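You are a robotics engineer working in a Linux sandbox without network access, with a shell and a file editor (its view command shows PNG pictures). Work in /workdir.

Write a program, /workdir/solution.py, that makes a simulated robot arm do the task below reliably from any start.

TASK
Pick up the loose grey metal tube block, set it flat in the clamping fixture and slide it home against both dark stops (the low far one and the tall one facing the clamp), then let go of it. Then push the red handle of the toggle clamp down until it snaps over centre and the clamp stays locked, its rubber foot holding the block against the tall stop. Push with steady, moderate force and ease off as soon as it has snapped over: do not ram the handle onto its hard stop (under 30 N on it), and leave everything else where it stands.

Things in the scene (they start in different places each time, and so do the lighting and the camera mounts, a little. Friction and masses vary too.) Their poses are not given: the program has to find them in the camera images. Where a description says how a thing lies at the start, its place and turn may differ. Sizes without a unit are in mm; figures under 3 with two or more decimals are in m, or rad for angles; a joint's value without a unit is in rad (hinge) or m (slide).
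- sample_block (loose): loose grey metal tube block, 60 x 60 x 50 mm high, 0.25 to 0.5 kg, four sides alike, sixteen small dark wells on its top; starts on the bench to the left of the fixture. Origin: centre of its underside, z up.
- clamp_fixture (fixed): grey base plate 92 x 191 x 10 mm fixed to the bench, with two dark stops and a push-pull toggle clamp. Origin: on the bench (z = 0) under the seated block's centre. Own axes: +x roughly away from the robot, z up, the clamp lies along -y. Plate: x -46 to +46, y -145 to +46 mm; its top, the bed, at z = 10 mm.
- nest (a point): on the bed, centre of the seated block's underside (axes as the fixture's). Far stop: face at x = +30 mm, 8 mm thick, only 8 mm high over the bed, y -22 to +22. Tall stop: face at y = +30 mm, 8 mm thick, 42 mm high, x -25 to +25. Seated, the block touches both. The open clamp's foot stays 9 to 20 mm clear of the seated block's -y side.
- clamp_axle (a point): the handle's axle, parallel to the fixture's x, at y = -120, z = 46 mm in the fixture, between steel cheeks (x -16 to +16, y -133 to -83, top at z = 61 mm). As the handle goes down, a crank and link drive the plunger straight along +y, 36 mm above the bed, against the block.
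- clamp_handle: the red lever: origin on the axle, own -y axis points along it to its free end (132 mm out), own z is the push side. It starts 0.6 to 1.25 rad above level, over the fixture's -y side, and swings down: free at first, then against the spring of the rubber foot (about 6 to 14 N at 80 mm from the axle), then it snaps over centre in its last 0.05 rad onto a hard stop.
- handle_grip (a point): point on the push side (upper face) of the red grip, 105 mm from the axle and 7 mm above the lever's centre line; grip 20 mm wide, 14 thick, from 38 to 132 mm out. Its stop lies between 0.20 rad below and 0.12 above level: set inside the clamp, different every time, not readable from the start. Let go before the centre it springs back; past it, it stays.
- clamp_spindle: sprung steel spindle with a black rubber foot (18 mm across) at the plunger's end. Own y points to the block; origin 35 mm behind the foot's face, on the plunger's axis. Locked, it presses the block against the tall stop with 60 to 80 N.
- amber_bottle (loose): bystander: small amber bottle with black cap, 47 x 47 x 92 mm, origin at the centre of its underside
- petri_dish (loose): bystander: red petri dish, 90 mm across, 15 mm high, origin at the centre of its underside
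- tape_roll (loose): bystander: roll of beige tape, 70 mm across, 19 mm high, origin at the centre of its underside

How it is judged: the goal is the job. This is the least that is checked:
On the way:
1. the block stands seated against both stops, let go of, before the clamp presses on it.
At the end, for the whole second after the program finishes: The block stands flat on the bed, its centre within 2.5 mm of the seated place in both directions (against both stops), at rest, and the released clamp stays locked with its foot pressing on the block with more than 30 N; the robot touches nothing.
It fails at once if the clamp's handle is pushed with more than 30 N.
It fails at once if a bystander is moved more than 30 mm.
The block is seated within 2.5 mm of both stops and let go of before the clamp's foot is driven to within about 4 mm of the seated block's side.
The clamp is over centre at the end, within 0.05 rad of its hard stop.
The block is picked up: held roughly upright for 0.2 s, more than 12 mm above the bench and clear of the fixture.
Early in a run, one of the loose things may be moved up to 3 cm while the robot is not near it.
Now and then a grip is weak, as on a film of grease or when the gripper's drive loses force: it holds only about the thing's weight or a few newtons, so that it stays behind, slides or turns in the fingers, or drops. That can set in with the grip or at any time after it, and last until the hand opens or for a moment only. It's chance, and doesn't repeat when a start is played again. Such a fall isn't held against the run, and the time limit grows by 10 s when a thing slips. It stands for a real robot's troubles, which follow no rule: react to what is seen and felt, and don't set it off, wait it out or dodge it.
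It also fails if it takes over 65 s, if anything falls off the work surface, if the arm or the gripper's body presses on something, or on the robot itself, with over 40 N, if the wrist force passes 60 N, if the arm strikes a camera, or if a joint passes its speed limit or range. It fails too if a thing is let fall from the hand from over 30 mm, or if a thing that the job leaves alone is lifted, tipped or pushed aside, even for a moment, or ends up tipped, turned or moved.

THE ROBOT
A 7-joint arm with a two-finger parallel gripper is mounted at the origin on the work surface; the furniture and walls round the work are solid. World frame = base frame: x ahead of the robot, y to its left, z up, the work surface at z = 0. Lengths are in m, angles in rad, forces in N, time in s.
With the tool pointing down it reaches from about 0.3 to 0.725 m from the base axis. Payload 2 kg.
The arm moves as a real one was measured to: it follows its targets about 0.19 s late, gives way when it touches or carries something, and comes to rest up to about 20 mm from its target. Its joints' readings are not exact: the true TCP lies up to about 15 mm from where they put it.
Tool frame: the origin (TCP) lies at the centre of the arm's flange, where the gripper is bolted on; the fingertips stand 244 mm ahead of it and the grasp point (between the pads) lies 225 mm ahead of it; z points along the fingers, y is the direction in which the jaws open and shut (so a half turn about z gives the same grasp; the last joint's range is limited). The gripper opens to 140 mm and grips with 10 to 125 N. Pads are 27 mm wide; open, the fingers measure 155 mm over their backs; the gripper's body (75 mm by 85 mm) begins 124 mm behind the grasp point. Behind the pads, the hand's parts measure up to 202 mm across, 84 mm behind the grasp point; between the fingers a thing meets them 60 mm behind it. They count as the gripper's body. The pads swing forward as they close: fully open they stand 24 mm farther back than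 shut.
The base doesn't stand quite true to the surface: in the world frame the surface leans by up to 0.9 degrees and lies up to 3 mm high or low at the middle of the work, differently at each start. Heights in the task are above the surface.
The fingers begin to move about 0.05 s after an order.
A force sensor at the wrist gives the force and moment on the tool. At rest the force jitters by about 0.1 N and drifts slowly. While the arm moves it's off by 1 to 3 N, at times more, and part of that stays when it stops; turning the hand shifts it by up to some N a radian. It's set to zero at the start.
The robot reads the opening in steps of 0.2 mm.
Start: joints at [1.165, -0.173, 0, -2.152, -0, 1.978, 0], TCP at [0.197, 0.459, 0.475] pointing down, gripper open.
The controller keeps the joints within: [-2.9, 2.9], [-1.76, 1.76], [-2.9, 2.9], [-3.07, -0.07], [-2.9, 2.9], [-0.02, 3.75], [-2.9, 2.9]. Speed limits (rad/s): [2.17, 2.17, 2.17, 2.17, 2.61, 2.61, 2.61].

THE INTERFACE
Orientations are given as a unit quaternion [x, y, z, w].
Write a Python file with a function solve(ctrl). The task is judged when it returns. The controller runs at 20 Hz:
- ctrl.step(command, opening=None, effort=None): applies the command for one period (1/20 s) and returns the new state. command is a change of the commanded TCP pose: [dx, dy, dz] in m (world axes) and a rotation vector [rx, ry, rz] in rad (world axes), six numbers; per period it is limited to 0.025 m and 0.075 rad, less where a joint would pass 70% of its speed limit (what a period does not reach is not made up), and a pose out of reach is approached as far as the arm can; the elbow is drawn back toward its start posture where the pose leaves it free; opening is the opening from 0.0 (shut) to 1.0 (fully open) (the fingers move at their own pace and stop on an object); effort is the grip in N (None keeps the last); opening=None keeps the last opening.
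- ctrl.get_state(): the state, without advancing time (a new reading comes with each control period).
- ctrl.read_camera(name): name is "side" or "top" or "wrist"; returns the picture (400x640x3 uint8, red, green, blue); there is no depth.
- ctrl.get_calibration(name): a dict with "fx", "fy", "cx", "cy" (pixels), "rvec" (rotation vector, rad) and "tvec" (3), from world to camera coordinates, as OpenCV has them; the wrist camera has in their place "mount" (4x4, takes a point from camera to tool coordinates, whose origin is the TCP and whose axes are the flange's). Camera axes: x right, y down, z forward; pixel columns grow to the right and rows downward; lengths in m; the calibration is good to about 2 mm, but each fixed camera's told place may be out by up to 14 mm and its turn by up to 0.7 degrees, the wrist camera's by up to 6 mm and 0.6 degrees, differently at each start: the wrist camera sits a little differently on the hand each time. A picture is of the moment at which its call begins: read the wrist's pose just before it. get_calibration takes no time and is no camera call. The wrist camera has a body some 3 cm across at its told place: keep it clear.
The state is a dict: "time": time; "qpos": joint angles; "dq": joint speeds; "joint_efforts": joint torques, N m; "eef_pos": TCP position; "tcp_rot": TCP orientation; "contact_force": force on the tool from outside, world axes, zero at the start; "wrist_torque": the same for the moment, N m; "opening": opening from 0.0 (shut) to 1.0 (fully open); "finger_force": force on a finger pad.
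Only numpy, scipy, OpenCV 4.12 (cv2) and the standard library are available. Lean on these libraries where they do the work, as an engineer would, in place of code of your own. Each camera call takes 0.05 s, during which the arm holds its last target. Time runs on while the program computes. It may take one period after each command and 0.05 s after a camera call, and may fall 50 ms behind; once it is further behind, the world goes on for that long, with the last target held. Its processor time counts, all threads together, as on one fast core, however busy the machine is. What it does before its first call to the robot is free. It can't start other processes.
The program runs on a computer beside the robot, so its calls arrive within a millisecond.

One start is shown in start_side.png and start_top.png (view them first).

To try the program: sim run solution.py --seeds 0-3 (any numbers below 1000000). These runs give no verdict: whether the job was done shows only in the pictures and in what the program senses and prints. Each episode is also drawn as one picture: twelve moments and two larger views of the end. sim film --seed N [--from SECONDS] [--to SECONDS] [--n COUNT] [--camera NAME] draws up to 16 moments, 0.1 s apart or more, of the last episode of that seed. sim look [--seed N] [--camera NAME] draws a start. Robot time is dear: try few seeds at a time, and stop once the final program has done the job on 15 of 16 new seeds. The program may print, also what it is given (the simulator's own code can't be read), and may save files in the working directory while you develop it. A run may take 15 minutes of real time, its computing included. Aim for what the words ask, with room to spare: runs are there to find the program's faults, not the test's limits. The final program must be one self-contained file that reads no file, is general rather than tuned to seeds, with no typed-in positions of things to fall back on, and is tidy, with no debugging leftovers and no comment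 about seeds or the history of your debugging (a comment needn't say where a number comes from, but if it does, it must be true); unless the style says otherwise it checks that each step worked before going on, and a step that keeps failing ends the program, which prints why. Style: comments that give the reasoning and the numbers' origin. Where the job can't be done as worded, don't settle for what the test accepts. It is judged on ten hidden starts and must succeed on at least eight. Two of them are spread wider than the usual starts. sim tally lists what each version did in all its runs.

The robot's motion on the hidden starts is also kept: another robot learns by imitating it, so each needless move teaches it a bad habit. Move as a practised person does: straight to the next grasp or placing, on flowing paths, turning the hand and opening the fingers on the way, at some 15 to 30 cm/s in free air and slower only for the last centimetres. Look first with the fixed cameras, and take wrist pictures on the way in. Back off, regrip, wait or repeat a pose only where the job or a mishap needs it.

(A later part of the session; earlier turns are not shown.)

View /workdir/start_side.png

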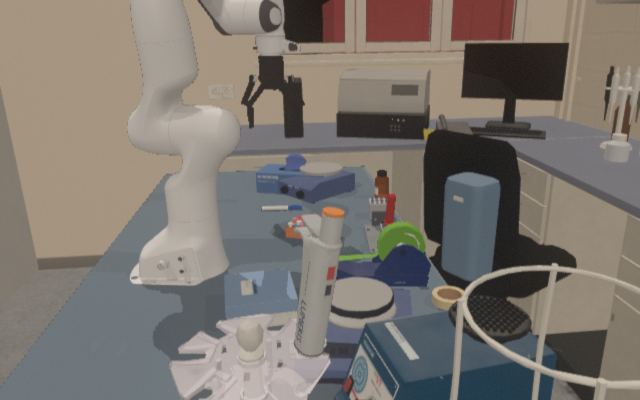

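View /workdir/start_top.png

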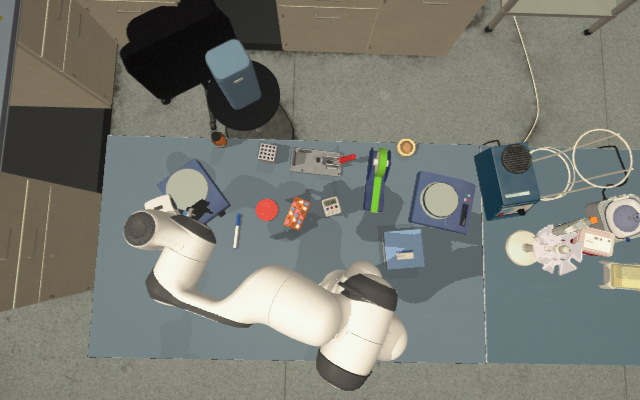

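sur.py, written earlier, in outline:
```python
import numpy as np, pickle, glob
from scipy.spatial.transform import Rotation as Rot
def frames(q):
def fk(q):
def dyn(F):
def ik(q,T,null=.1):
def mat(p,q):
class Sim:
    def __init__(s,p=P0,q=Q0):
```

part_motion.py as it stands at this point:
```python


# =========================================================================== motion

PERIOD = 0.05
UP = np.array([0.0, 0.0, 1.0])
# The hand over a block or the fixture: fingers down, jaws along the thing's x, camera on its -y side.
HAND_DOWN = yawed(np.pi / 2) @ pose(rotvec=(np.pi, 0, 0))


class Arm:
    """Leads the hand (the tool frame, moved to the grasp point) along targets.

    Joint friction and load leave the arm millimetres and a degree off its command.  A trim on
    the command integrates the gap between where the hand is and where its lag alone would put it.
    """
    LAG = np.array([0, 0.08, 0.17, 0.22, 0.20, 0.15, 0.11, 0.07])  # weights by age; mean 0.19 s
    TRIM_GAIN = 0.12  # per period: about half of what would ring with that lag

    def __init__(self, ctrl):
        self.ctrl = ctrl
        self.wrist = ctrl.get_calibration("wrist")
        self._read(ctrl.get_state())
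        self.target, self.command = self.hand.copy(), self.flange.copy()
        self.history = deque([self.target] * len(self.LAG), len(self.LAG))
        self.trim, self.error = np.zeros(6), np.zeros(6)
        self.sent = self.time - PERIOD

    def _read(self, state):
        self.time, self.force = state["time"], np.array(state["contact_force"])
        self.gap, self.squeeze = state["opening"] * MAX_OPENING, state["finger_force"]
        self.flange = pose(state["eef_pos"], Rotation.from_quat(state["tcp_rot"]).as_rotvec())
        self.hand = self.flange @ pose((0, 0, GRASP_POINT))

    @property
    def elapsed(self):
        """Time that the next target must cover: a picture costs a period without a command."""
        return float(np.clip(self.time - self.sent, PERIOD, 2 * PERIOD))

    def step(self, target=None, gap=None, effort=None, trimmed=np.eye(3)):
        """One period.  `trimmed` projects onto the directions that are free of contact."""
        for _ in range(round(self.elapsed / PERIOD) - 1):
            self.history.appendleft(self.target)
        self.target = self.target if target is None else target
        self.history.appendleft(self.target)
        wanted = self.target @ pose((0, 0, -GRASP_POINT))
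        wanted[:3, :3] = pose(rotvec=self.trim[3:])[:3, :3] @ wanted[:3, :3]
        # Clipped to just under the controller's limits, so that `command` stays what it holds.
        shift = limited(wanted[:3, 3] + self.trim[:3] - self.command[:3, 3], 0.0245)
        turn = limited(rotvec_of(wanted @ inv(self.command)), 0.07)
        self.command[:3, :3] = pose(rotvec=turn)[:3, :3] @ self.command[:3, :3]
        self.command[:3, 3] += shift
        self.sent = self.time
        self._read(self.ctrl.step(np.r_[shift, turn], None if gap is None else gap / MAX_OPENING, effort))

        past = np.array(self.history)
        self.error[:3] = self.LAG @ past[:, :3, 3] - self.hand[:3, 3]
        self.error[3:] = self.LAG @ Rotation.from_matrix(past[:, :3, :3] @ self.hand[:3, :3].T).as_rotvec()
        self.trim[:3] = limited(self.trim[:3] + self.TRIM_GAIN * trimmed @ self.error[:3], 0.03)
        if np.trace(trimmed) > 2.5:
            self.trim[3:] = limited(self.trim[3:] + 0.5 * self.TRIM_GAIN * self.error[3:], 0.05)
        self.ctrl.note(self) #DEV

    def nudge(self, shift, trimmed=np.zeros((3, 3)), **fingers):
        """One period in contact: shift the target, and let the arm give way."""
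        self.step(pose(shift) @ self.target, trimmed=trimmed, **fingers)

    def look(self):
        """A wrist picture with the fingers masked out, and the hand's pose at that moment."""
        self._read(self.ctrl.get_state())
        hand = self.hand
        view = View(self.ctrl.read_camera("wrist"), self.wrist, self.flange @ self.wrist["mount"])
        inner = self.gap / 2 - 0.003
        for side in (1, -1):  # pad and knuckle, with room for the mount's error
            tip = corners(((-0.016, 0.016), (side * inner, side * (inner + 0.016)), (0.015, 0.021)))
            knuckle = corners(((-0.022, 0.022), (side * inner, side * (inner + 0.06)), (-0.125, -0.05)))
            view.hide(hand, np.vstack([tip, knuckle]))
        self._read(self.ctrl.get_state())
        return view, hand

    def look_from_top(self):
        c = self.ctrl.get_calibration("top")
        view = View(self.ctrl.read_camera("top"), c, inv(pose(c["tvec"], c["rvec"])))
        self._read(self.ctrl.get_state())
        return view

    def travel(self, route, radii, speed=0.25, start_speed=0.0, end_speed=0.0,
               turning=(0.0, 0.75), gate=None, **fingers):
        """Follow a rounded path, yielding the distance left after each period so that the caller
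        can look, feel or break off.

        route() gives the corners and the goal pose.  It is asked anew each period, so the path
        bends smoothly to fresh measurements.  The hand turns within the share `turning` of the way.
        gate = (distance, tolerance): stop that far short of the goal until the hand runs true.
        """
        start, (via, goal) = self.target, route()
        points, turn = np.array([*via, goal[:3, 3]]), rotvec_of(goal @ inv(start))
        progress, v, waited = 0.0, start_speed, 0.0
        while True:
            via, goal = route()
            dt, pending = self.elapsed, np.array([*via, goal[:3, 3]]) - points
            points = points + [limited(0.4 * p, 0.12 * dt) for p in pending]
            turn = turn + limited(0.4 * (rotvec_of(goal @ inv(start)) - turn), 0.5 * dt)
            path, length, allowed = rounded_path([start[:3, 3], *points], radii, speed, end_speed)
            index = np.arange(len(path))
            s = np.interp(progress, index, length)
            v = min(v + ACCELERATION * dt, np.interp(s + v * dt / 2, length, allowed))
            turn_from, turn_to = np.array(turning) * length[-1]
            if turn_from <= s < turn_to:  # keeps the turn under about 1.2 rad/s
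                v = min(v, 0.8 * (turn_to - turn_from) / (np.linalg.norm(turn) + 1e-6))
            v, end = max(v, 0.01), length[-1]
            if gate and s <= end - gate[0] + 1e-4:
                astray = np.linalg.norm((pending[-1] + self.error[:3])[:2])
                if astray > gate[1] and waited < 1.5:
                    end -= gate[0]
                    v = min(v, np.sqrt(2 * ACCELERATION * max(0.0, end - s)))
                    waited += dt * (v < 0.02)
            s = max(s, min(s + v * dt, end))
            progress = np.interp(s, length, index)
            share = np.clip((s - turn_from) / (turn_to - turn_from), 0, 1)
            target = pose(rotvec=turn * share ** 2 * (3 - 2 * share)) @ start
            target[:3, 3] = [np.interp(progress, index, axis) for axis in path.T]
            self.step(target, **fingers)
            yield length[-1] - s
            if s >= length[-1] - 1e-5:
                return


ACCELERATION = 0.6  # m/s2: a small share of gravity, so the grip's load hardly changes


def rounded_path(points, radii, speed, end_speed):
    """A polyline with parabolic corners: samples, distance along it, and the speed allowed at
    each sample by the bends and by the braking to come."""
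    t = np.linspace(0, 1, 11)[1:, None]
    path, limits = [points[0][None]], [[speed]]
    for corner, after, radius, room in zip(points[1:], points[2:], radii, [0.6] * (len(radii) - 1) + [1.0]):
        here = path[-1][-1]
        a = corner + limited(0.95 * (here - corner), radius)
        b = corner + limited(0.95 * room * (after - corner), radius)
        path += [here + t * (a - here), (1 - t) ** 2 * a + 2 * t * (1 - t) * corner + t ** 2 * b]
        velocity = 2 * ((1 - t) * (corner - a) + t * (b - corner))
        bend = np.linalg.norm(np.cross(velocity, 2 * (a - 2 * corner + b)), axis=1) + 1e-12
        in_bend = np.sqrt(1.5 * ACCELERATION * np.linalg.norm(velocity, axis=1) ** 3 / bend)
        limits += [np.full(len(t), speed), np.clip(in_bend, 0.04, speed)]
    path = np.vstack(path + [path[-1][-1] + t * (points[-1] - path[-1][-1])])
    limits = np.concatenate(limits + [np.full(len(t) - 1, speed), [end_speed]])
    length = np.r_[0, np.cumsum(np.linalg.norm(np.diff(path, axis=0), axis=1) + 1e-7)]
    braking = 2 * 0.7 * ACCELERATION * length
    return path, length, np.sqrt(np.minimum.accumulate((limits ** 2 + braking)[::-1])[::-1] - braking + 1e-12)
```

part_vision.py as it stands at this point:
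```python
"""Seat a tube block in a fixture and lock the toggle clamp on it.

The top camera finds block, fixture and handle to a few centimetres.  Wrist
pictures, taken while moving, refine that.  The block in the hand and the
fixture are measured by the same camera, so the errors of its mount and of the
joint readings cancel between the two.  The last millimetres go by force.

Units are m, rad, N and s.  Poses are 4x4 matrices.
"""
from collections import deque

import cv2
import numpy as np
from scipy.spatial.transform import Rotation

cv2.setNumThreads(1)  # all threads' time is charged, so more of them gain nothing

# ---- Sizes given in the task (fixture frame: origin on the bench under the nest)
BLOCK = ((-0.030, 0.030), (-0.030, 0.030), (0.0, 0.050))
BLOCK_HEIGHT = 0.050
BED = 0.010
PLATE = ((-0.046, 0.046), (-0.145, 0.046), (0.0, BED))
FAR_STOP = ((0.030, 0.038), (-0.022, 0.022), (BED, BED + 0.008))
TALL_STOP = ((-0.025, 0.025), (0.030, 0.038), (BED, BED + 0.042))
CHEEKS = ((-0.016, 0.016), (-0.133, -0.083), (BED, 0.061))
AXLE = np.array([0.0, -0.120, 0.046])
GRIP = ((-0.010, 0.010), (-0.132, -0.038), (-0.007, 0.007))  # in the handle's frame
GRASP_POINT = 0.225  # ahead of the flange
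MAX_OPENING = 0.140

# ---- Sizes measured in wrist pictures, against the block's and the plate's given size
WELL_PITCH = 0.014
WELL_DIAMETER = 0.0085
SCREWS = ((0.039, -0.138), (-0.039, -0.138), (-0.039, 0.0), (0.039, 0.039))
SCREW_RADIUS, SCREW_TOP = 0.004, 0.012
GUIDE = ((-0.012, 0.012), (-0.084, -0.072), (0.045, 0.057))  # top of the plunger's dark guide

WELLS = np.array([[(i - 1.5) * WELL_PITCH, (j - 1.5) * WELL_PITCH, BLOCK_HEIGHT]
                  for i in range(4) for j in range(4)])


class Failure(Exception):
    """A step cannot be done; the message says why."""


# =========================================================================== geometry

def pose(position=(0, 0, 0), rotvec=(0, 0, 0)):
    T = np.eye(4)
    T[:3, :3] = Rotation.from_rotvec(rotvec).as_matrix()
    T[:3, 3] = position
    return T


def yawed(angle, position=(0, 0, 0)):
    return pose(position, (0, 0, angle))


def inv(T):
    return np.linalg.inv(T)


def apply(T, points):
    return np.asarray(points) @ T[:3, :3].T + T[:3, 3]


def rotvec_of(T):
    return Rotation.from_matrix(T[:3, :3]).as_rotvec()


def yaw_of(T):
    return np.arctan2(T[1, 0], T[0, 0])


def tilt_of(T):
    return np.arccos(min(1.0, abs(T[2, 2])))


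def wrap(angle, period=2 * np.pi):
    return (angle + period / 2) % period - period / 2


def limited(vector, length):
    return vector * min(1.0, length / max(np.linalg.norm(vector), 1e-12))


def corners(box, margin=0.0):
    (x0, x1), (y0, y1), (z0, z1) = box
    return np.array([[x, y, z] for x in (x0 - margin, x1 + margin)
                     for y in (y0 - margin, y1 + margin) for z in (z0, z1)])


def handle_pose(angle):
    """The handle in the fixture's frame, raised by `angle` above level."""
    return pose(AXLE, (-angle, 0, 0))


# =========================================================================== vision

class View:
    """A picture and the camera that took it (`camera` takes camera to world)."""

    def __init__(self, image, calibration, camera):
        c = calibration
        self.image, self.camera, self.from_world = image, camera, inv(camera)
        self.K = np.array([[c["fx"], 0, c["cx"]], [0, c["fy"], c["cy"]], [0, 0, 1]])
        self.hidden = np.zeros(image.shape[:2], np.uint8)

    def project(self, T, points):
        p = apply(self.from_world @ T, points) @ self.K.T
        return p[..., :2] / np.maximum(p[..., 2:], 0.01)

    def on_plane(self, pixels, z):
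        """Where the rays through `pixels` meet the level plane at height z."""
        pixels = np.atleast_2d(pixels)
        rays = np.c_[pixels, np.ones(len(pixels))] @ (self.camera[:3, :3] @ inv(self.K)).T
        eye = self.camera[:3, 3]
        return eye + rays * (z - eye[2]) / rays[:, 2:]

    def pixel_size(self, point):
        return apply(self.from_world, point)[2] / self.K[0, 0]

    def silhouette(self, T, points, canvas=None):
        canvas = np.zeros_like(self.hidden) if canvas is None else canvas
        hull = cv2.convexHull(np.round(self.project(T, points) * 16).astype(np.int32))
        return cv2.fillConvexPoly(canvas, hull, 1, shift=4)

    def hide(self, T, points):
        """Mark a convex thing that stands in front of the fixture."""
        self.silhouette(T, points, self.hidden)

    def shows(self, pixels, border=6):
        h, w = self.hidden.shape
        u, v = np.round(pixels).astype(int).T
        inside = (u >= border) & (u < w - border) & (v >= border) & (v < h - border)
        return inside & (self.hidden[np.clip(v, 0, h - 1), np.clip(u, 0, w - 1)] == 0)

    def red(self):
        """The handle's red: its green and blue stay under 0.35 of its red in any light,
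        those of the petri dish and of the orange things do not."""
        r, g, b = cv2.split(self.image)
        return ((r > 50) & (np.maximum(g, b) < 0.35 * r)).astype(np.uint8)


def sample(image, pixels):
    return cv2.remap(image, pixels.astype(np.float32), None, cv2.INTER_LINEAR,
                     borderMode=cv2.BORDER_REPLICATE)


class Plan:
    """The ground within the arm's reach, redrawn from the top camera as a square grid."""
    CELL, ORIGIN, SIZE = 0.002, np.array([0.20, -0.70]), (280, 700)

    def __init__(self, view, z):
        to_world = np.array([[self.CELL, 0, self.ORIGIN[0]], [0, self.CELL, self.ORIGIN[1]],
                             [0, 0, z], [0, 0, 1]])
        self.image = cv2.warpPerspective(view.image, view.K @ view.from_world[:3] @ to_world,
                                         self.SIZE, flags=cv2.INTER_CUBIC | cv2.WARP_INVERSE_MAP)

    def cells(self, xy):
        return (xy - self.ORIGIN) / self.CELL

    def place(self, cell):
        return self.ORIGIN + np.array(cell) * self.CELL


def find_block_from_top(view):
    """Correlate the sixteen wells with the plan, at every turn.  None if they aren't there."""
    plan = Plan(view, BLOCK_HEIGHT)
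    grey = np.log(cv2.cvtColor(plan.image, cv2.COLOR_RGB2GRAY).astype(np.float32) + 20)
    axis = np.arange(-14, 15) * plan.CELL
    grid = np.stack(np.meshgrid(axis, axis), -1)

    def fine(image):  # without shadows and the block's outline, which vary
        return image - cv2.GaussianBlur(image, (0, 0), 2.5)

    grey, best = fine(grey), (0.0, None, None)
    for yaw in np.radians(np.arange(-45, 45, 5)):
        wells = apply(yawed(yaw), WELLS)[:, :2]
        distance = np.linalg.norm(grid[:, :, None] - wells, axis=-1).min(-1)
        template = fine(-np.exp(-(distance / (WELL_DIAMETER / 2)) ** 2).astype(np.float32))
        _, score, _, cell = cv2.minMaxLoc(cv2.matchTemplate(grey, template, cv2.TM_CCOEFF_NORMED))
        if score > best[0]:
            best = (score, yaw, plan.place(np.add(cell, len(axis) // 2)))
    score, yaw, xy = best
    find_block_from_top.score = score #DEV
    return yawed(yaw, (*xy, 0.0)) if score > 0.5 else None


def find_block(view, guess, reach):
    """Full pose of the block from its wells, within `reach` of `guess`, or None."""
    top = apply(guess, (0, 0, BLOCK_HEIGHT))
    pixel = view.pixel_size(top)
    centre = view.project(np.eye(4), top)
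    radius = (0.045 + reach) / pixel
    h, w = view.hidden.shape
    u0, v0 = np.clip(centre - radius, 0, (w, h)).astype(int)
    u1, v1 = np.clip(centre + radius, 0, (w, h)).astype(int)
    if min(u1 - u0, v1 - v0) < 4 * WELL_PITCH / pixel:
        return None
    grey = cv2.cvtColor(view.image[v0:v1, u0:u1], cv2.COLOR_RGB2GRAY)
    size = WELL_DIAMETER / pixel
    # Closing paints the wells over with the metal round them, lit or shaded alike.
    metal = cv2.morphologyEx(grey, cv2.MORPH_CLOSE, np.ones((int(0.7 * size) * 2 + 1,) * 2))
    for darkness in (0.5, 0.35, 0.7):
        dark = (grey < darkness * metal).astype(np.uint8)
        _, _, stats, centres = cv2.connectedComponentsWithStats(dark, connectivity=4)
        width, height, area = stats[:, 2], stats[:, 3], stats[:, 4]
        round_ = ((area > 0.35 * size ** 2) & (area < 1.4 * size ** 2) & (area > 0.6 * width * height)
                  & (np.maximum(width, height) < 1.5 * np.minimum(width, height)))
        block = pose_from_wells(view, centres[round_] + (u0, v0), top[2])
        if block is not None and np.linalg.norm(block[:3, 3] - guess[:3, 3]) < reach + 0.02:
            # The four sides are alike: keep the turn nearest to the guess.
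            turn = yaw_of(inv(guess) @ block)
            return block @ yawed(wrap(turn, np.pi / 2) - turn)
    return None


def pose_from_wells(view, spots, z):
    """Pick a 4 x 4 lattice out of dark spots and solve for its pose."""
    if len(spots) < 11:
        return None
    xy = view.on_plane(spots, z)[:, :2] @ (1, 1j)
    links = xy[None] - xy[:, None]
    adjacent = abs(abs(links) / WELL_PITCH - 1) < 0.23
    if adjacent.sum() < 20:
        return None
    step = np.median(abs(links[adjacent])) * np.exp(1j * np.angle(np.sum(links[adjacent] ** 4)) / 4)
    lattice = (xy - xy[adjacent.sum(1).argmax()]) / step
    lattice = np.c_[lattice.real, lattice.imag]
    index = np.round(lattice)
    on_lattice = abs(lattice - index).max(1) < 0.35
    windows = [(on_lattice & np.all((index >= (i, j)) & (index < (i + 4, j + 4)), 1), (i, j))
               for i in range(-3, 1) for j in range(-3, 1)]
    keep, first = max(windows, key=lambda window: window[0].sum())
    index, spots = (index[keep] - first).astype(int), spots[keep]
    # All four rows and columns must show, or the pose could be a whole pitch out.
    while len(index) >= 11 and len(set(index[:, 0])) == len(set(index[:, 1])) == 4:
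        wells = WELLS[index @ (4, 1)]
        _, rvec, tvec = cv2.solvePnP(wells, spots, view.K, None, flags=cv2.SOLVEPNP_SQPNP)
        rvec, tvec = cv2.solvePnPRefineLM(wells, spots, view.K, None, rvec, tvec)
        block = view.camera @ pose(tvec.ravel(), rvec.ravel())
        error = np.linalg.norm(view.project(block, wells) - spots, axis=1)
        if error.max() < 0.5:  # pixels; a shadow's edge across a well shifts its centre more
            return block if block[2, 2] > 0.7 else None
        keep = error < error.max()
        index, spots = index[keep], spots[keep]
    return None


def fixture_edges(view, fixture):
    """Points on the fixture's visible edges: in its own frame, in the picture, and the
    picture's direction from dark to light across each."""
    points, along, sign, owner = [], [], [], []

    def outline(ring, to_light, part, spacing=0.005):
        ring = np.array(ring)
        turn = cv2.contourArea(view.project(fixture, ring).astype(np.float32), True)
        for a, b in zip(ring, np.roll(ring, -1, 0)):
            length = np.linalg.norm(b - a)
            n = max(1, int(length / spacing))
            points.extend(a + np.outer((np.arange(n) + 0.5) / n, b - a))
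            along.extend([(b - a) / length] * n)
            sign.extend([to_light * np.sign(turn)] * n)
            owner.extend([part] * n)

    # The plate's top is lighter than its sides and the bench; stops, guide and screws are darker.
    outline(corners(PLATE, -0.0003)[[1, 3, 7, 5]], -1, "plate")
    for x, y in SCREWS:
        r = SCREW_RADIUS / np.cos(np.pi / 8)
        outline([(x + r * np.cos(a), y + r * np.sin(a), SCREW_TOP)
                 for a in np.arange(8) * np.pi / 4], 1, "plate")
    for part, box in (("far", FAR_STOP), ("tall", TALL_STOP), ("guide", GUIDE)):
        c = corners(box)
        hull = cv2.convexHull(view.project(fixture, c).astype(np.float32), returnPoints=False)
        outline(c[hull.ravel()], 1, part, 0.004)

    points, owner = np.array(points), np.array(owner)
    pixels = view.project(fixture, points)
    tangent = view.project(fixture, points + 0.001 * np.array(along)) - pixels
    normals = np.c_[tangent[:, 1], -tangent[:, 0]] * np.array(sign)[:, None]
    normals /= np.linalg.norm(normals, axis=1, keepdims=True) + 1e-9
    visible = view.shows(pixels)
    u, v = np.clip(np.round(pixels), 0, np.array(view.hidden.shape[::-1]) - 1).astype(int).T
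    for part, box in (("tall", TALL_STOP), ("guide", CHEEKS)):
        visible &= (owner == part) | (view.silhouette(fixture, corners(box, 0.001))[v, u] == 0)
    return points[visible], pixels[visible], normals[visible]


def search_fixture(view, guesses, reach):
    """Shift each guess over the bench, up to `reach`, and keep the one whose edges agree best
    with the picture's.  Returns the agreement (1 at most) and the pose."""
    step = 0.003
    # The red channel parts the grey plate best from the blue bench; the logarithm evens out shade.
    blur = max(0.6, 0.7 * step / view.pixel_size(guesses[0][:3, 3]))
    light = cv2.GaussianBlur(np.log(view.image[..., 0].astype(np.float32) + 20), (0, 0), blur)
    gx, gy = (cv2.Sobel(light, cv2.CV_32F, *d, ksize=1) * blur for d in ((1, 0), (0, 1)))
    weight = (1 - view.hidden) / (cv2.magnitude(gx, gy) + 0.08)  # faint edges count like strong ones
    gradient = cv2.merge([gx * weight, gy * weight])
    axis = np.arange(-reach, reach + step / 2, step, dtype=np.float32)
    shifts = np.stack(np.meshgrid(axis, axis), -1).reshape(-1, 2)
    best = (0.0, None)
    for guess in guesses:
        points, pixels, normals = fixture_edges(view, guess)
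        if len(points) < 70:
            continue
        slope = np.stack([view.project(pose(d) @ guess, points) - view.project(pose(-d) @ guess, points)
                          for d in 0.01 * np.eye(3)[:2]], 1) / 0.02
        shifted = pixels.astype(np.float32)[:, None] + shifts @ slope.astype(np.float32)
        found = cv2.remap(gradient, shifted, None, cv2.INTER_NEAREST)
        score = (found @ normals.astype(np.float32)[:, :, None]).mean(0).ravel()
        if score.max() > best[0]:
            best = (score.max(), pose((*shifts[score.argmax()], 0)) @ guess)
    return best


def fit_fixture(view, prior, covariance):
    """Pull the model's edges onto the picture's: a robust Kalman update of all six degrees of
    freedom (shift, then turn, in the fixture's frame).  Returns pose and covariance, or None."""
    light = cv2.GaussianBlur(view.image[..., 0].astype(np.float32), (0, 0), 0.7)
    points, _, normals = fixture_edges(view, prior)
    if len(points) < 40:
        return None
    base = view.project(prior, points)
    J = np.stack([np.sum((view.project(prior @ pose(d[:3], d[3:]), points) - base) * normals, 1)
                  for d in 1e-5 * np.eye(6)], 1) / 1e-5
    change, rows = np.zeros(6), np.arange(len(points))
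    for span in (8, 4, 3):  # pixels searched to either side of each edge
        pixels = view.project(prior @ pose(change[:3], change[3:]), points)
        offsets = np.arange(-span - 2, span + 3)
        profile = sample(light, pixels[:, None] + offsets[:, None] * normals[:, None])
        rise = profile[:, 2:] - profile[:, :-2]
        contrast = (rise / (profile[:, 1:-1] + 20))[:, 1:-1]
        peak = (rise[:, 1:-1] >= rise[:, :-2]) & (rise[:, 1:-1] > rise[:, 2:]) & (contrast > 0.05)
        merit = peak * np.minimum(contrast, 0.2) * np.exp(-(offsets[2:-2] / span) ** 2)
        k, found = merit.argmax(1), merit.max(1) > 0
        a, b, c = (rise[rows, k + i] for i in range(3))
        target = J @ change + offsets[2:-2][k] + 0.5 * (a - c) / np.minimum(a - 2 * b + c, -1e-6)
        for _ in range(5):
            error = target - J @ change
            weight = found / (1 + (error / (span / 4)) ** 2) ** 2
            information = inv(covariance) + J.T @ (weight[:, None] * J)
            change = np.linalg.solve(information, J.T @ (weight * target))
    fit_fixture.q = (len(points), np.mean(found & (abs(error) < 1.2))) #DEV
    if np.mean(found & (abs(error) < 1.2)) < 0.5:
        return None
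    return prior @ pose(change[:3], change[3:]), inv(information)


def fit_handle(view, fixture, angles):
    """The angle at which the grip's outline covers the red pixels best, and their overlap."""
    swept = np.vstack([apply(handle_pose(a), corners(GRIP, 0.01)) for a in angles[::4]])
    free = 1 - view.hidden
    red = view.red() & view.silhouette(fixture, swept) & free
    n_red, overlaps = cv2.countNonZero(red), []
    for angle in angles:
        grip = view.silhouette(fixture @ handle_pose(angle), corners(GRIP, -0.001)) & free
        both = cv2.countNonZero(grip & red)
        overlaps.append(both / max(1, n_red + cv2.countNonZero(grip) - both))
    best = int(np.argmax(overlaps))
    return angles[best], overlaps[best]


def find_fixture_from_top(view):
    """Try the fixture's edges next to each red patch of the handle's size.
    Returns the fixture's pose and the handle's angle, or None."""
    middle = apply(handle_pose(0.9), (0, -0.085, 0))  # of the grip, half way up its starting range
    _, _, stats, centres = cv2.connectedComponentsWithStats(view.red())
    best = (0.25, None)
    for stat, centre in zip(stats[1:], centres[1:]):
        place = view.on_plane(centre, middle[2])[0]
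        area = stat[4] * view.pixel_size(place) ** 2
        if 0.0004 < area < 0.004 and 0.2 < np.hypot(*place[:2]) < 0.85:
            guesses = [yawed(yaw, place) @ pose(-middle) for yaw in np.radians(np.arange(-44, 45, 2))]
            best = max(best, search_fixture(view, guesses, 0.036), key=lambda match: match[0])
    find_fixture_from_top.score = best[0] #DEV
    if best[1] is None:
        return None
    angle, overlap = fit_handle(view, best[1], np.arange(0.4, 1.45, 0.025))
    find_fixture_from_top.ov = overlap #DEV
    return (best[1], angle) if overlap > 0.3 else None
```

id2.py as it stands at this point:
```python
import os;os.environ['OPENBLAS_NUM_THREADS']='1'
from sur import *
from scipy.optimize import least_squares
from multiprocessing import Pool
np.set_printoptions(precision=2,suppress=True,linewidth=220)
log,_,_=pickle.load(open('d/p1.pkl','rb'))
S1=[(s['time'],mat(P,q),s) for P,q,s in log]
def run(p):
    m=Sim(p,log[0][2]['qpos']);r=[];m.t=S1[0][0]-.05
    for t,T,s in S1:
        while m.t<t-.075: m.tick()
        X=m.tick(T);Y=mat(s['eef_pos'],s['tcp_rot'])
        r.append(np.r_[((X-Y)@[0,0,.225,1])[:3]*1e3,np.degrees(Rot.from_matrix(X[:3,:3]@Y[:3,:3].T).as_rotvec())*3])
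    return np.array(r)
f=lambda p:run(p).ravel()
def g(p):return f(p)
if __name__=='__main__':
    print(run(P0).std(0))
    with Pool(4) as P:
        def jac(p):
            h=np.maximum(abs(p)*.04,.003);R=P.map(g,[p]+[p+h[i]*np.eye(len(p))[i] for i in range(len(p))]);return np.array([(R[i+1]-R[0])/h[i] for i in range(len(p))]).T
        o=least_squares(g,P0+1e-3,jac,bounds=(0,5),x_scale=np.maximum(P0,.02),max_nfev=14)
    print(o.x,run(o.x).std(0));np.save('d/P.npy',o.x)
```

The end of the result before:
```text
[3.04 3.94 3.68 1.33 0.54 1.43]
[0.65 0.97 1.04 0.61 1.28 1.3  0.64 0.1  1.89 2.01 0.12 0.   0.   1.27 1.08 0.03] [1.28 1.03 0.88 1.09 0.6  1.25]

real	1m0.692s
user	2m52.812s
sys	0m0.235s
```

```bash
cd /workdir; cat > id3.py <<'E'
from sur import *
np.set_printoptions(precision=2,suppress=True,linewidth=220)
log,_,_=pickle.load(open('d/p1.pkl','rb'))
rows=[];Y=[]
for i in range(70,len(log)):
    s=log[i][2]
    if abs(s['time']-log[i-4][2]['time']-.2)>.01: continue
    X,J,F=fk(s['qpos']);M,g=dyn(F)
    e=[ik(s['qpos'],mat(*log[i-k][:2]),0)-s['qpos'] for k in range(5)]
    K=J.T@KX@J+np.diag(KQ);Dm=np.diag(DQ)+J.T@DX@J
    rows.append(np.array([K@x for x in e]+[-np.diag(DQ)@s['dq'],-J.T@DX@J@s['dq'],g,np.ones(7)]).T);Y.append(s['joint_efforts']-g)
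rows=np.array(rows);Y=np.array(Y)
for j in range(7):
    c=np.linalg.lstsq(rows[:,j],Y[:,j],rcond=None)[0];print(j+1,c,'sum',c[:5].sum().round(2),'mean lag',(c[:5]@np.arange(5)/c[:5].sum()).round(2),(rows[:,j]@c-Y[:,j]).std().round(2),Y[:,j].std().round(2))
E
python3 id3.py
```

```text
1 [  0.63  -6.19  18.72 -21.     8.17   0.13   0.27   0.    -1.42] sum 0.34 mean lag 2.78 0.05 0.38
2 [ 0.52 -1.41  3.15 -1.74  0.51  1.05  0.96  0.01  0.43] sum 1.02 mean lag 1.67 0.05 1.18
3 [ 2.42 -2.31 -6.22 12.72 -5.22  0.46  1.13 -0.29  1.11] sum 1.38 mean lag 1.83 0.09 0.64
4 [ 0.54 -1.48  3.38 -2.13  0.64  0.98  0.94  0.05 -1.8 ] sum 0.96 mean lag 1.53 0.05 0.66
5 [ -7.12  36.39 -66.9   55.64 -17.16   1.45   0.13   1.18  -0.48] sum 0.86 mean lag 1.02 0.05 0.49
6 [-0.67  3.82 -4.8   3.31 -0.59  1.07  0.94  1.11 -3.11] sum 1.06 mean lag 1.69 0.03 0.69
7 [  2.8   -9.87  15.15 -12.06   4.28  -0.24  -0.43   3.73  -0.39] sum 0.3 mean lag 4.61 0.02 0.03
```

```bash
cd /workdir; cat > id4.py <<'E'
from id2 import *
free=[0,1,2,3,4,5,6,7,10,11,12,15]
B=P0.copy();B[10]=.1;B[11]=.001;B[12]=.05
def full(x): p=B.copy();p[free]=x;return p
def g(x):return f(full(x))
if __name__=='__main__':
    print(run(B).std(0))
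    with Pool(4) as P:
        def jac(p):
            h=np.maximum(abs(p)*.04,.0005);R=P.map(g,[p]+[p+h[i]*np.eye(len(p))[i] for i in range(len(p))]);return np.array([(R[i+1]-R[0])/h[i] for i in range(len(p))]).T
        o=least_squares(g,B[free],jac,bounds=(0,5),x_scale=np.maximum(B[free],.005),max_nfev=14)
    print(full(o.x),run(full(o.x)).std(0));np.save('d/P.npy',full(o.x))
E
time python3 id4.py
```

```text
[0.75 1.42 1.   1.3  0.53 1.43]
[0.73 0.84 0.55 0.49 0.76 0.75 0.4  0.   1.   1.   0.11 0.   0.25 1.   1.   0.  ] [1.15 1.12 0.92 1.18 0.49 1.22]

real	0m41.524s
user	1m41.603s
sys	0m0.208s
```

```bash
cd /workdir; python3 - <<'E'
s=open('part_motion.py').read()
a=s.index('class Arm:');b=s.index('    def nudge(')
new='''def jacobian(q):
    """Of the flange.  The link table is the Franka Panda's, which reproduces this arm's readings."""
    T, axes, origins = np.eye(4), [], []
    for angle, a, d, twist in zip(q, (0, 0, 0, 0.0825, -0.0825, 0, 0.088),
                                  (0.333, 0, 0.316, 0, 0.384, 0, 0.107), (0, -1, 1, 1, -1, 1, 1)):
        T = T @ pose((a, 0, 0), (twist * np.pi / 2, 0, 0)) @ yawed(angle, (0, 0, d))
        axes.append(T[:3, 2])
        origins.append(T[:3, 3])
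    return np.vstack([np.cross(axes, T[:3, 3] - np.array(origins)).T, np.transpose(axes)])


class Arm:
    """Leads the hand (the tool frame, moved to the grasp point) along targets.

    The arm hangs on its command by soft springs, so that joint friction, inertia and the load
    would leave the hand a centimetre off.  The command is trimmed by the stretch these forces
    need, and by a slow integral of the remaining error.
    """
    # Fitted to logged joint torques and motion.
    JOINT_SPRINGS = np.diag([40, 30, 50, 25, 35, 25, 10])  # N m/rad
    TOOL_SPRINGS = np.diag([400, 400, 400, 15, 15, 15])  # N/m and N m/rad
    FRICTION = np.array([0.9, 0.9, 0.7, 0.6, 0.75, 0.75, 0.45])  # N m
    LAG = np.array([0, 0.03, 0.17, 0.28, 0.26, 0.16, 0.07, 0.03])  # response by age in periods
    G = dict(fr=0.8, eps=0.02, lam=3.0, ki=0.05, mass=5.0, kp=0.0, sm=0.6, kd=0.0)

    def __init__(self, ctrl):
        self.ctrl = ctrl
        self.wrist = ctrl.get_calibration("wrist")
        self._read(ctrl.get_state())
        self.target, self.command = self.hand.copy(), self.flange.copy()
        self.history = deque([self.target] * len(self.LAG), len(self.LAG))
        self.trim, self.drift, self.error = np.zeros(6), np.zeros(6), np.zeros(6)
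        self.velocity = np.zeros(6)
        self.load = 0.0
        self.sent = self.time - PERIOD

    def _read(self, state):
        self.time, self.force, self.q = state["time"], np.array(state["contact_force"]), state["qpos"]
        self.gap, self.squeeze = state["opening"] * MAX_OPENING, state["finger_force"]
        self.flange = pose(state["eef_pos"], Rotation.from_quat(state["tcp_rot"]).as_rotvec())
        self.hand = self.flange @ pose((0, 0, GRASP_POINT))

    @property
    def elapsed(self):
        """Time that the next target must cover: a picture costs a period without a command."""
        return float(np.clip(self.time - self.sent, PERIOD, 2 * PERIOD))

    def _retrim(self, target, trimmed):
        G = self.G
        J = jacobian(self.q)
        springs = self.JOINT_SPRINGS + J.T @ self.TOOL_SPRINGS @ J
        J[:3] += np.cross(J[3:].T, self.hand[:3, 3] - self.flange[:3, 3]).T  # now of the hand
        change = G['sm'] * (offset(target, self.target) / self.elapsed - self.velocity)
        self.velocity = self.velocity + change
        error = trimmed @ self.error
        self.drift = np.clip(self.drift + G['ki'] * error, -0.02, 0.02)
        rates = np.linalg.pinv(J) @ (self.velocity + G['lam'] * error)
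        torque = (G['fr'] * self.FRICTION * np.tanh(rates / G['eps'])
                  + J[:3].T @ (G['mass'] * change[:3] / self.elapsed + self.load * UP))
        self.trim = J @ np.linalg.solve(springs, torque) + self.drift + G['kp'] * error

    def step(self, target=None, gap=None, effort=None, trimmed=np.eye(6)):
        """One period.  `trimmed` projects onto the directions that are free of contact."""
        target = self.target if target is None else target
        if trimmed is not None:
            self._retrim(target, trimmed)
        self.history.extendleft([self.target] * (round(self.elapsed / PERIOD) - 1) + [target])
        self.target = target
        move = offset(moved(target, self.trim) @ pose((0, 0, -GRASP_POINT)), self.command)
        # Clipped to just under the controller's limits, so that `command` stays what it holds.
        move = np.r_[limited(move[:3], 0.0245), limited(move[3:], 0.07)]
        self.command, self.sent = moved(self.command, move), self.time
        self._read(self.ctrl.step(move, None if gap is None else gap / MAX_OPENING, effort))
        self.error = self.LAG @ [offset(past, self.hand) for past in self.history]
        self.ctrl.note(self) #DEV

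'''
s=s[:a]+new+s[b:]
s=s.replace("def nudge(self, shift, trimmed=np.zeros((3, 3))","def nudge(self, shift, trimmed=None")
open('part_motion.py','w').write(s)
s=open('part_vision.py').read()
s=s.replace('''def yaw_of(T):''','''def offset(to, start):
    """Shift and rotation vector, in world axes, that take `start` to `to`."""
    return np.r_[to[:3, 3] - start[:3, 3], rotvec_of(to @ inv(start))]


def moved(T, by):
    """The inverse of offset()."""
    result = pose(rotvec=by[3:]) @ T
    result[:3, 3] = T[:3, 3] + by[:3]
    return result


def yaw_of(T):''')
open('part_vision.py','w').write(s)
E
cat > mock.py <<'E'
import os;os.environ['OPENBLAS_NUM_THREADS']='1'
import sur,sys
exec(open('part_vision.py').read()+open('part_motion.py').read())
np.set_printoptions(precision=1,suppress=True,linewidth=220)
PF=np.load('d/P.npy');PF[7]=.08;PF[15]=.05;PF[12]=.15;PF[:7]=[.9,.9,.7,.6,.76,.75,.45]
class Mock:
    def __init__(s,rng):
        p=PF.copy();p[:7]*=rng.uniform(.75,1.35)*rng.uniform(.85,1.15,7);s.m=sur.Sim(p);s.cmd=s.m.T.copy();s.log=[]
    def get_calibration(s,n):return {}
    def get_state(s):
        X=sur.fk(s.m.q)[0];return dict(time=s.m.t,qpos=s.m.q,dq=s.m.v,eef_pos=X[:3,3],tcp_rot=Rotation.from_matrix(X[:3,:3]).as_quat(),contact_force=s.m.F[:3],opening=.5,finger_force=0)
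    def step(s,c,o=None,e=None): s.cmd=moved(s.cmd,c);s.m.tick(s.cmd);return s.get_state()
    def note(s,a): s.log.append((a.time,a.hand.copy(),a.target.copy(),a.error.copy(),a.trim.copy()))
def trial(a,verbose=False):
    G,seed=a;rng=np.random.default_rng(seed);c=Mock(rng);arm=Arm(c);arm.G={**Arm.G,**G};k=[0]
    def pic():
        k[0]+=1
        if k[0]%5==0: c.m.tick();arm._read(c.get_state())
    B=yawed(rng.uniform(-.7,.7),(rng.uniform(.36,.52),rng.uniform(.3,.43),.04))@HAND_DOWN
    F=yawed(rng.uniform(-.25,.25),(rng.uniform(.43,.54),rng.uniform(.1,.22),.054))@HAND_DOWN
    e1=[];e2=[]
    for _ in arm.travel(lambda:([B[:3,3]+.13*UP],B),[.08],gate=(.045,.005)):
        pic()
        if arm.hand[2,3]<.075:e1.append(offset(B,arm.hand))
    for i in range(4):arm.step();e1.append(offset(B,arm.hand))
    for i in range(5):arm.step(trimmed=None)
    w=rng.uniform(2.5,5);arm.load=3.7;t0=arm.time
    c.m.ext=lambda Y,v:np.r_[0,0,-w*np.clip((Y[2,3]-.04)/.002,0,1),0,0,0]
    o=F[:3,3]+.064*UP;n0=len(c.log)
    for _ in arm.travel(lambda:([np.r_[B[:2,3],o[2]],o],F),[.05,.022],end_speed=.02,turning=(.12,.72),gate=(.046,.002)):
        pic()
        if arm.hand[2,3]<.054+.04 and arm.time>t0+1.2:e2.append(offset(F,arm.hand))
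    for i in range(8):
        arm.step(pose((0,0,-.001))@arm.target)
        if arm.hand[2,3]>.05:e2.append(offset(F,arm.hand))
    if verbose:
        for t,h,T,e,tr in c.log[n0:]:print('%.2f'%t,(h-F)[:3,3]*1e3,(T-F)[:3,3]*1e3,e[:3]*1e3,np.degrees(e[3:]),tr[:3]*1e3)
    e1=abs(np.array(e1)).max(0);e2=abs(np.array(e2)).max(0);tr=np.array([l[4][:3] for l in c.log])
    return np.r_[e1[:2]*1e3,np.degrees(e1[3:].max()),e2[:2]*1e3,np.degrees(e2[3:].max()),arm.time-t0,np.sqrt((np.diff(tr,axis=0)**2).sum(1).mean())*1e3]
if __name__=='__main__':
    from multiprocessing import Pool
    with Pool(4) as P:
        for G in eval(sys.argv[1]):
            r=np.array(P.map(trial,[(G,s) for s in range(12)]));print(G,r.mean(0),r.max(0),flush=True)
E
time python3 mock.py "[dict(fr=0,mass=0,ki=.12),dict(fr=0,mass=0),dict(mass=0),{},dict(mass=8),dict(mass=3),dict(lam=0),dict(lam=1.5),dict(lam=6),dict(eps=.05),dict(eps=.01),dict(ki=.02),dict(ki=.1),dict(kp=.3),dict(fr=1),dict(fr=.6),dict(sm=1),dict(sm=.4)]"
```

```text
{'fr': 0, 'mass': 0, 'ki': 0.12} [5.1 4.2 1.  2.5 2.6 0.6 3.7 1.2] [7.5 5.9 1.4 5.5 3.4 1.1 4.1 1.4]
{'fr': 0, 'mass': 0} [4.1 3.2 1.  3.8 5.9 0.9 3.4 0.9] [6.3 7.1 1.3 9.3 9.6 1.3 4.5 1. ]
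{'mass': 0} [2.3 2.  0.8 1.3 2.5 0.7 3.9 1.4] [4.3 3.5 1.1 2.  4.4 0.9 4.5 1.6]
{} [3.7 2.3 0.5 2.7 3.1 0.5 3.9 3.6] [6.2 3.9 0.9 6.3 4.  0.7 4.5 4. ]
{'mass': 8} [4.9 2.1 0.6 4.4 2.5 0.5 3.7 5.6] [7.6 3.6 0.8 7.  3.6 0.6 4.5 6. ]
{'mass': 3} [3.2 2.1 0.6 4.5 3.  0.7 2.6 2.6] [5.1 3.4 1.1 6.8 3.9 1.1 4.2 2.9]
{'lam': 0} [4.1 2.5 0.6 3.9 4.3 0.8 3.8 3.6] [6.6 4.1 1.  6.4 5.5 1.1 4.5 4.3]
{'lam': 1.5} [3.9 2.4 0.6 3.1 3.4 0.6 3.9 3.7] [6.5 4.1 0.9 4.8 4.4 0.7 4.5 4.3]
{'lam': 6} [3.5 2.1 0.5 2.4 2.5 0.5 3.7 3.7] [5.7 3.9 0.9 6.4 3.5 0.7 4.5 4. ]
{'eps': 0.05} [3.9 2.3 0.6 3.1 3.9 0.6 4.  3.6] [6.3 3.7 0.8 4.6 5.  0.8 4.5 4. ]
{'eps': 0.01} [3.6 2.2 0.5 2.8 2.6 0.4 3.8 3.8] [6.1 3.8 0.9 6.5 3.7 0.7 4.5 4.3]
{'ki': 0.02} [2.4 1.3 0.5 3.1 1.9 0.4 4.  3.6] [3.6 1.8 0.6 5.8 3.1 0.6 4.5 3.9]
{'ki': 0.1} [4.9 2.8 0.6 3.9 2.8 0.5 3.5 3.9] [7.9 5.  0.8 8.2 4.  0.8 4.  4.2]
{'kp': 0.3} [2.8 1.8 0.4 2.5 2.6 0.5 3.6 3.7] [4.5 2.8 0.7 6.5 5.2 1.  4.4 3.9]
{'fr': 1} [3.3 2.1 0.5 2.7 2.7 0.5 3.8 3.8] [5.6 3.6 0.9 6.1 4.3 0.9 4.5 4.1]
{'fr': 0.6} [4.  2.2 0.5 2.6 3.5 0.5 4.1 3.5] [6.7 4.  0.9 3.8 4.6 0.7 4.5 3.7]
{'sm': 1} [3.9 2.5 0.6 2.7 2.8 0.5 3.8 5. ] [6.2 4.5 1.  4.2 3.9 0.7 4.4 5.9]
{'sm': 0.4} [3.2 2.6 0.5 2.2 3.  0.5 3.9 3. ] [5.9 3.7 0.9 5.3 3.9 0.7 4.5 3.4]

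real	0m41.003s
user	2m21.692s
sys	0m0.185s
```

```bash
cd /workdir; python3 -c "
from mock import *
print(trial((dict(ki=.02,mass=3,lam=6,kp=.2),1),True))"
```

```text
2.35 [-101.3  202.6  -13.9] [-101.9  203.3  -12.5] [-0.6  0.8 -0.1] [ 0.3 -0.  -0. ] [-0.1  3.3  9.9]
2.40 [-101.3  202.5  -14. ] [-101.9  203.3   -9.5] [-0.5  0.8  0. ] [ 0.3 -0.  -0. ] [-0.3  0.8 11.6]
2.45 [-101.2  202.7  -13.5] [-101.9  203.3   -5. ] [-0.7  0.6 -0.1] [ 0.2 -0.  -0. ] [ 1.   0.7 12.1]
2.50 [-100.8  203.4  -12.1] [-101.9  203.3    1. ] [-1.1 -0.1 -0.5] [ 0.1  0.1 -0. ] [ 1.7  1.1 12.4]
2.60 [-99.9 205.1  -7.4] [-101.7  203.1   19. ] [-1.9 -1.8  0.3] [-0.2  0.2 -0. ] [ 2.2  1.3 11.9]
2.65 [-99.8 205.7  -4.1] [-101.2  202.    29.4] [-2.  -2.4  1. ] [-0.4  0.3 -0.1] [ 3.5 -0.6 13.1]
2.70 [-100.   205.9    0.1] [-99.9 199.3  39.5] [-1.8 -2.6  2.7] [-0.3  0.2 -0.2] [ 3.8 -5.  10. ]
2.75 [-100.3  205.6    6.5] [-97.7 195.1  47.5] [-1.4 -2.7  4.8] [-0.2  0.1 -0.4] [  2.4 -10.    6.4]
2.80 [-99.9 204.8  14.9] [-94.9 189.5  53.9] [-1.2 -2.8  6.5] [ 0.   0.  -0.5] [  2.3 -10.5   5.9]
2.90 [-97.5 198.6  33.3] [-87.1 173.9  62.2] [-1.1 -1.6  7.1] [ 0.2 -0.  -0.5] [ 2.  -9.1  7.6]
2.95 [-95.5 194.3  41.8] [-82.1 163.9  63.7] [-1.3 -1.   5.6] [ 0.3 -0.  -0.3] [  2.9 -13.8   4.1]
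3.00 [-92.7 189.5  49.4] [-76.5 152.7  64. ] [-1.5 -1.5  3.5] [ 0.2  0.  -0.2] [  2.5 -11.2   5.6]
3.05 [-88.6 182.5  55.7] [-70.9 141.5  64. ] [-1.8 -2.2  1.6] [ 0.3  0.1 -0.1] [ 5.5 -3.6  6.2]
3.10 [-83.2 173.5  60.3] [-65.3 130.4  64. ] [-2.3 -2.7  0.3] [ 0.3  0.2 -0.1] [ 5.2 -1.8  7.1]
3.20 [-71.3 153.   65. ] [-54.1 108.   64. ] [-3.6 -3.5 -1.5] [-0.1  0.3  0. ] [ 4.7 -1.   7.5]
3.25 [-66.1 142.4  65.9] [-48.5  96.8  64. ] [-3.9 -2.5 -2. ] [-0.1  0.2  0.1] [ 4.7 -1.6  7.1]
3.30 [-61.6 132.   66.2] [-42.9  85.7  64. ] [-3.5 -2.1 -2.2] [-0.2  0.1  0.1] [ 4.5 -1.4  7. ]
3.35 [-56.6 120.5  66.1] [-37.3  74.5  64. ] [-2.8 -2.  -2.1] [-0.2 -0.   0.1] [ 4.5 -1.4  6.9]
3.40 [-51.4 108.2  65.7] [-31.7  63.3  64. ] [-1.8 -2.  -1.7] [-0.1 -0.1  0.1] [ 4.5 -1.5  6.9]
3.50 [-40.6  83.5  64.9] [-21.1  42.1  64. ] [-0.9 -0.7 -0.9] [ 0.  -0.3  0.1] [ 4.3 -1.1  6.9]
3.55 [-35.6  72.4  64.6] [-16.4  32.8  64. ] [-0.9  0.5 -0.6] [ 0.  -0.3  0.1] [3.1 1.5 7.3]
3.60 [-31.   62.3  64.5] [-12.3  24.5  64. ] [-0.6  0.8 -0.5] [-0.  -0.3  0.1] [3.  1.7 7.3]
3.65 [-26.2  52.3  64.5] [-8.5 17.  63.8] [-0.   0.2 -0.5] [-0.1 -0.3  0.1] [3.  1.6 7. ]
3.70 [-21.5  42.5  64.6] [-5.4 10.7 62.4] [ 0.7 -0.9 -0.6] [-0.1 -0.3  0.1] [3.3 1.5 4. ]
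3.80 [-12.9  24.5  64.6] [-1.3  2.7 55.1] [ 1.2 -1.1 -1. ] [-0.2 -0.3  0.1] [4.6 2.7 1.2]
3.85 [-9.6 17.1 64.2] [-0.3  0.6 48.7] [ 1.2 -0.3 -1.2] [-0.2 -0.3  0.2] [ 0.6  6.9 -2. ]
3.90 [-7.1 11.4 63.2] [ 0.   0.  40.5] [ 1.3  0.3 -2.1] [-0.3 -0.2  0.1] [ 1.3  6.5 -1.7]
3.95 [-5.3  7.  60.8] [ 0.   0.  31.7] [ 1.7  0.3 -3.3] [-0.3 -0.2  0.1] [ 2.9  6.2 -0.1]
4.00 [-4.7  4.6 56.5] [ 0.   0.  24.1] [ 2.7 -0.7 -4.4] [-0.5 -0.2  0.1] [5.  6.  2.5]
4.10 [-4.   3.  43.5] [ 0.   0.  12.1] [ 3.7 -2.4 -5.8] [-0.7 -0.1 -0. ] [6.2 5.1 2.7]
4.15 [-3.7  2.5 36.4] [0.  0.  7.7] [ 3.6 -2.4 -5.4] [-0.6 -0.1 -0.1] [7.5 4.5 4. ]
4.20 [-3.2  2.  29.5] [0.  0.  4.2] [ 3.2 -2.  -4.8] [-0.5 -0.1 -0.1] [8.  4.1 3.6]
4.25 [-2.4  1.7 22.6] [0.  0.  1.9] [ 2.4 -1.7 -4.2] [-0.4  0.  -0.1] [9.3 4.4 4.2]
4.30 [-1.7  1.2 16.2] [0.  0.  0.5] [ 1.7 -1.2 -3.6] [-0.3  0.  -0.1] [9.7 4.6 3.9]
4.40 [-0.5  0.   5.8] [0. 0. 0.] [ 0.5 -0.  -1.3] [-0.   0.  -0.1] [9.4 4.4 3. ]
4.45 [-0.3 -0.7  2.2] [ 0.  0. -1.] [0.3 0.7 0.1] [ 0.1 -0.  -0.1] [7.2 4.2 1.8]
4.50 [-0.3 -1.3 -0.3] [ 0.  0. -2.] [0.3 1.3 1.3] [ 0.3 -0.1 -0.1] [6.6 4.3 2. ]
4.55 [-0.4 -1.6 -1.9] [ 0.  0. -3.] [0.4 1.6 2.1] [ 0.3 -0.1 -0. ] [6.2 4.5 2.4]
4.60 [-0.4 -1.7 -2.8] [ 0.  0. -4.] [0.4 1.7 2.3] [ 0.4 -0.1 -0. ] [5.8 4.6 3.1]
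4.65 [-0.4 -1.6 -3.3] [ 0.  0. -5.] [0.4 1.6 1.9] [ 0.3 -0.2  0. ] [5.5 4.7 3.4]
4.70 [-0.3 -1.4 -3.4] [ 0.  0. -6.] [0.3 1.4 1. ] [ 0.3 -0.2 -0. ] [5.7 4.7 2.9]
4.75 [-0.2 -1.1 -3.3] [ 0.  0. -7.] [ 0.2  1.1 -0. ] [ 0.2 -0.1 -0. ] [5.8 4.7 2.3]
4.80 [-0.  -0.8 -3.3] [ 0.  0. -8.] [ 0.   0.8 -1. ] [ 0.1 -0.1 -0. ] [5.9 4.6 1.9]
[0.9 0.9 0.3 3.7 2.5 0.6 2.5 2.5]
```

```bash
cd /workdir; python3 - <<'E'
s=open('part_motion.py').read()
s=s.replace("astray = np.linalg.norm((pending[-1] + self.error[:3])[:2])\n                if astray > gate[1] and waited < 1.5:",
"astray = abs((pending[-1] + self.error[:3]) @ goal[:3, :2])\n                if np.any(astray > gate[1]) and waited < 1.5:")
s=s.replace("            v, end = max(v, 0.01), length[-1]\n","""            if gate:
                v = min(v, np.sqrt(FINE_SPEED ** 2 + ACCELERATION * max(0.0, length[-1] - gate[0] - s)))
            v, end = max(v, 0.01), length[-1]
""")
s=s.replace("\n\ndef rounded_path","FINE_SPEED = 0.08  # m/s, next to things\n\n\ndef rounded_path")
s=s.replace("lam=3.0, ki=0.05, mass=5.0, kp=0.0, sm=0.6","lam=6.0, ki=0.02, mass=2.0, kp=0.2, sm=0.6")
open('part_motion.py','w').write(s)
s=open('mock.py').read()
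s=s.replace("gate=(.046,.002)","gate=(.046,(.003,.006))").replace("[.05,.022]","[.05,.03]").replace(".064*UP",".068*UP")
open('mock.py','w').write(s)
E
time python3 mock.py "[{},dict(mass=0),dict(mass=4),dict(lam=3),dict(lam=10),dict(eps=.04),dict(eps=.01),dict(ki=.0),dict(ki=.04),dict(kp=.0),dict(kp=.4),dict(fr=1),dict(fr=.6),dict(sm=1),dict(sm=.4),dict(sm=.4,mass=0),dict(sm=1,mass=0),dict(sm=.4,mass=0,lam=10,eps=.03,fr=1,ki=.04)]"
```

```text
{} [0.9 1.1 0.4 2.7 1.5 0.3 2.6 1.9] [1.8 1.7 0.5 4.  2.6 0.5 2.9 2. ]
{'mass': 0} [1.  1.3 0.5 2.8 2.  0.4 2.6 1.5] [2.  2.1 0.7 4.2 3.2 0.5 2.9 1.7]
{'mass': 4} [1.2 1.3 0.4 2.6 1.7 0.3 2.7 2.9] [1.7 1.8 0.5 4.2 2.6 0.4 3.  3.1]
{'lam': 3} [1.  1.2 0.5 2.6 1.6 0.3 2.6 1.9] [1.9 2.1 0.6 4.1 2.8 0.5 2.9 2. ]
{'lam': 10} [0.8 1.1 0.4 2.8 1.6 0.3 2.6 2. ] [1.4 1.9 0.5 4.2 2.4 0.5 2.9 2.1]
{'eps': 0.04} [1.1 1.1 0.5 2.5 1.5 0.4 2.6 1.8] [1.9 1.6 0.6 4.  2.7 0.5 2.9 1.9]
{'eps': 0.01} [0.9 1.2 0.4 2.7 1.5 0.3 2.6 2. ] [1.7 1.8 0.5 4.  2.5 0.5 2.9 2.2]
{'ki': 0.0} [1.  1.5 0.4 2.6 1.7 0.4 2.6 2. ] [2.2 2.5 0.6 4.2 2.3 0.6 2.9 2.2]
{'ki': 0.04} [1.6 1.5 0.5 3.3 1.6 0.3 2.6 1.9] [2.9 2.7 0.8 4.8 2.7 0.5 2.9 2. ]
{'kp': 0.0} [1.2 1.1 0.5 2.7 1.7 0.3 2.6 1.9] [2.2 1.6 0.6 4.  2.9 0.5 2.9 2. ]
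{'kp': 0.4} [0.8 1.2 0.4 2.6 1.3 0.3 2.6 2. ] [1.4 1.8 0.5 4.1 2.2 0.4 2.9 2.1]
{'fr': 1} [1.  1.3 0.4 2.5 1.5 0.4 2.6 2.2] [1.9 1.7 0.5 3.9 2.4 0.5 2.9 2.3]
{'fr': 0.6} [1.  1.  0.5 2.9 1.7 0.3 2.6 1.8] [1.8 1.6 0.6 4.3 3.  0.5 2.9 1.9]
{'sm': 1} [1.  1.1 0.4 2.7 1.4 0.3 2.6 2.3] [1.8 1.9 0.5 4.3 2.6 0.5 2.9 2.4]
{'sm': 0.4} [0.9 1.1 0.4 2.6 1.5 0.3 2.6 1.8] [1.8 1.7 0.5 4.1 2.5 0.5 2.9 1.9]
{'sm': 0.4, 'mass': 0} [1.  1.1 0.5 2.6 2.2 0.3 2.6 1.5] [2.1 1.9 0.7 4.2 3.9 0.5 2.9 1.8]
{'sm': 1, 'mass': 0} [1.  1.4 0.5 2.9 1.9 0.4 2.6 1.6] [1.9 2.3 0.7 4.4 2.8 0.5 2.9 1.7]
{'sm': 0.4, 'mass': 0, 'lam': 10, 'eps': 0.03, 'fr': 1, 'ki': 0.04} [1.4 1.4 0.5 2.7 2.3 0.4 2.7 1.9] [2.5 2.1 0.6 5.5 3.2 0.4 2.9 2.2]

real	0m34.322s
user	2m3.411s
sys	0m0.178s
```

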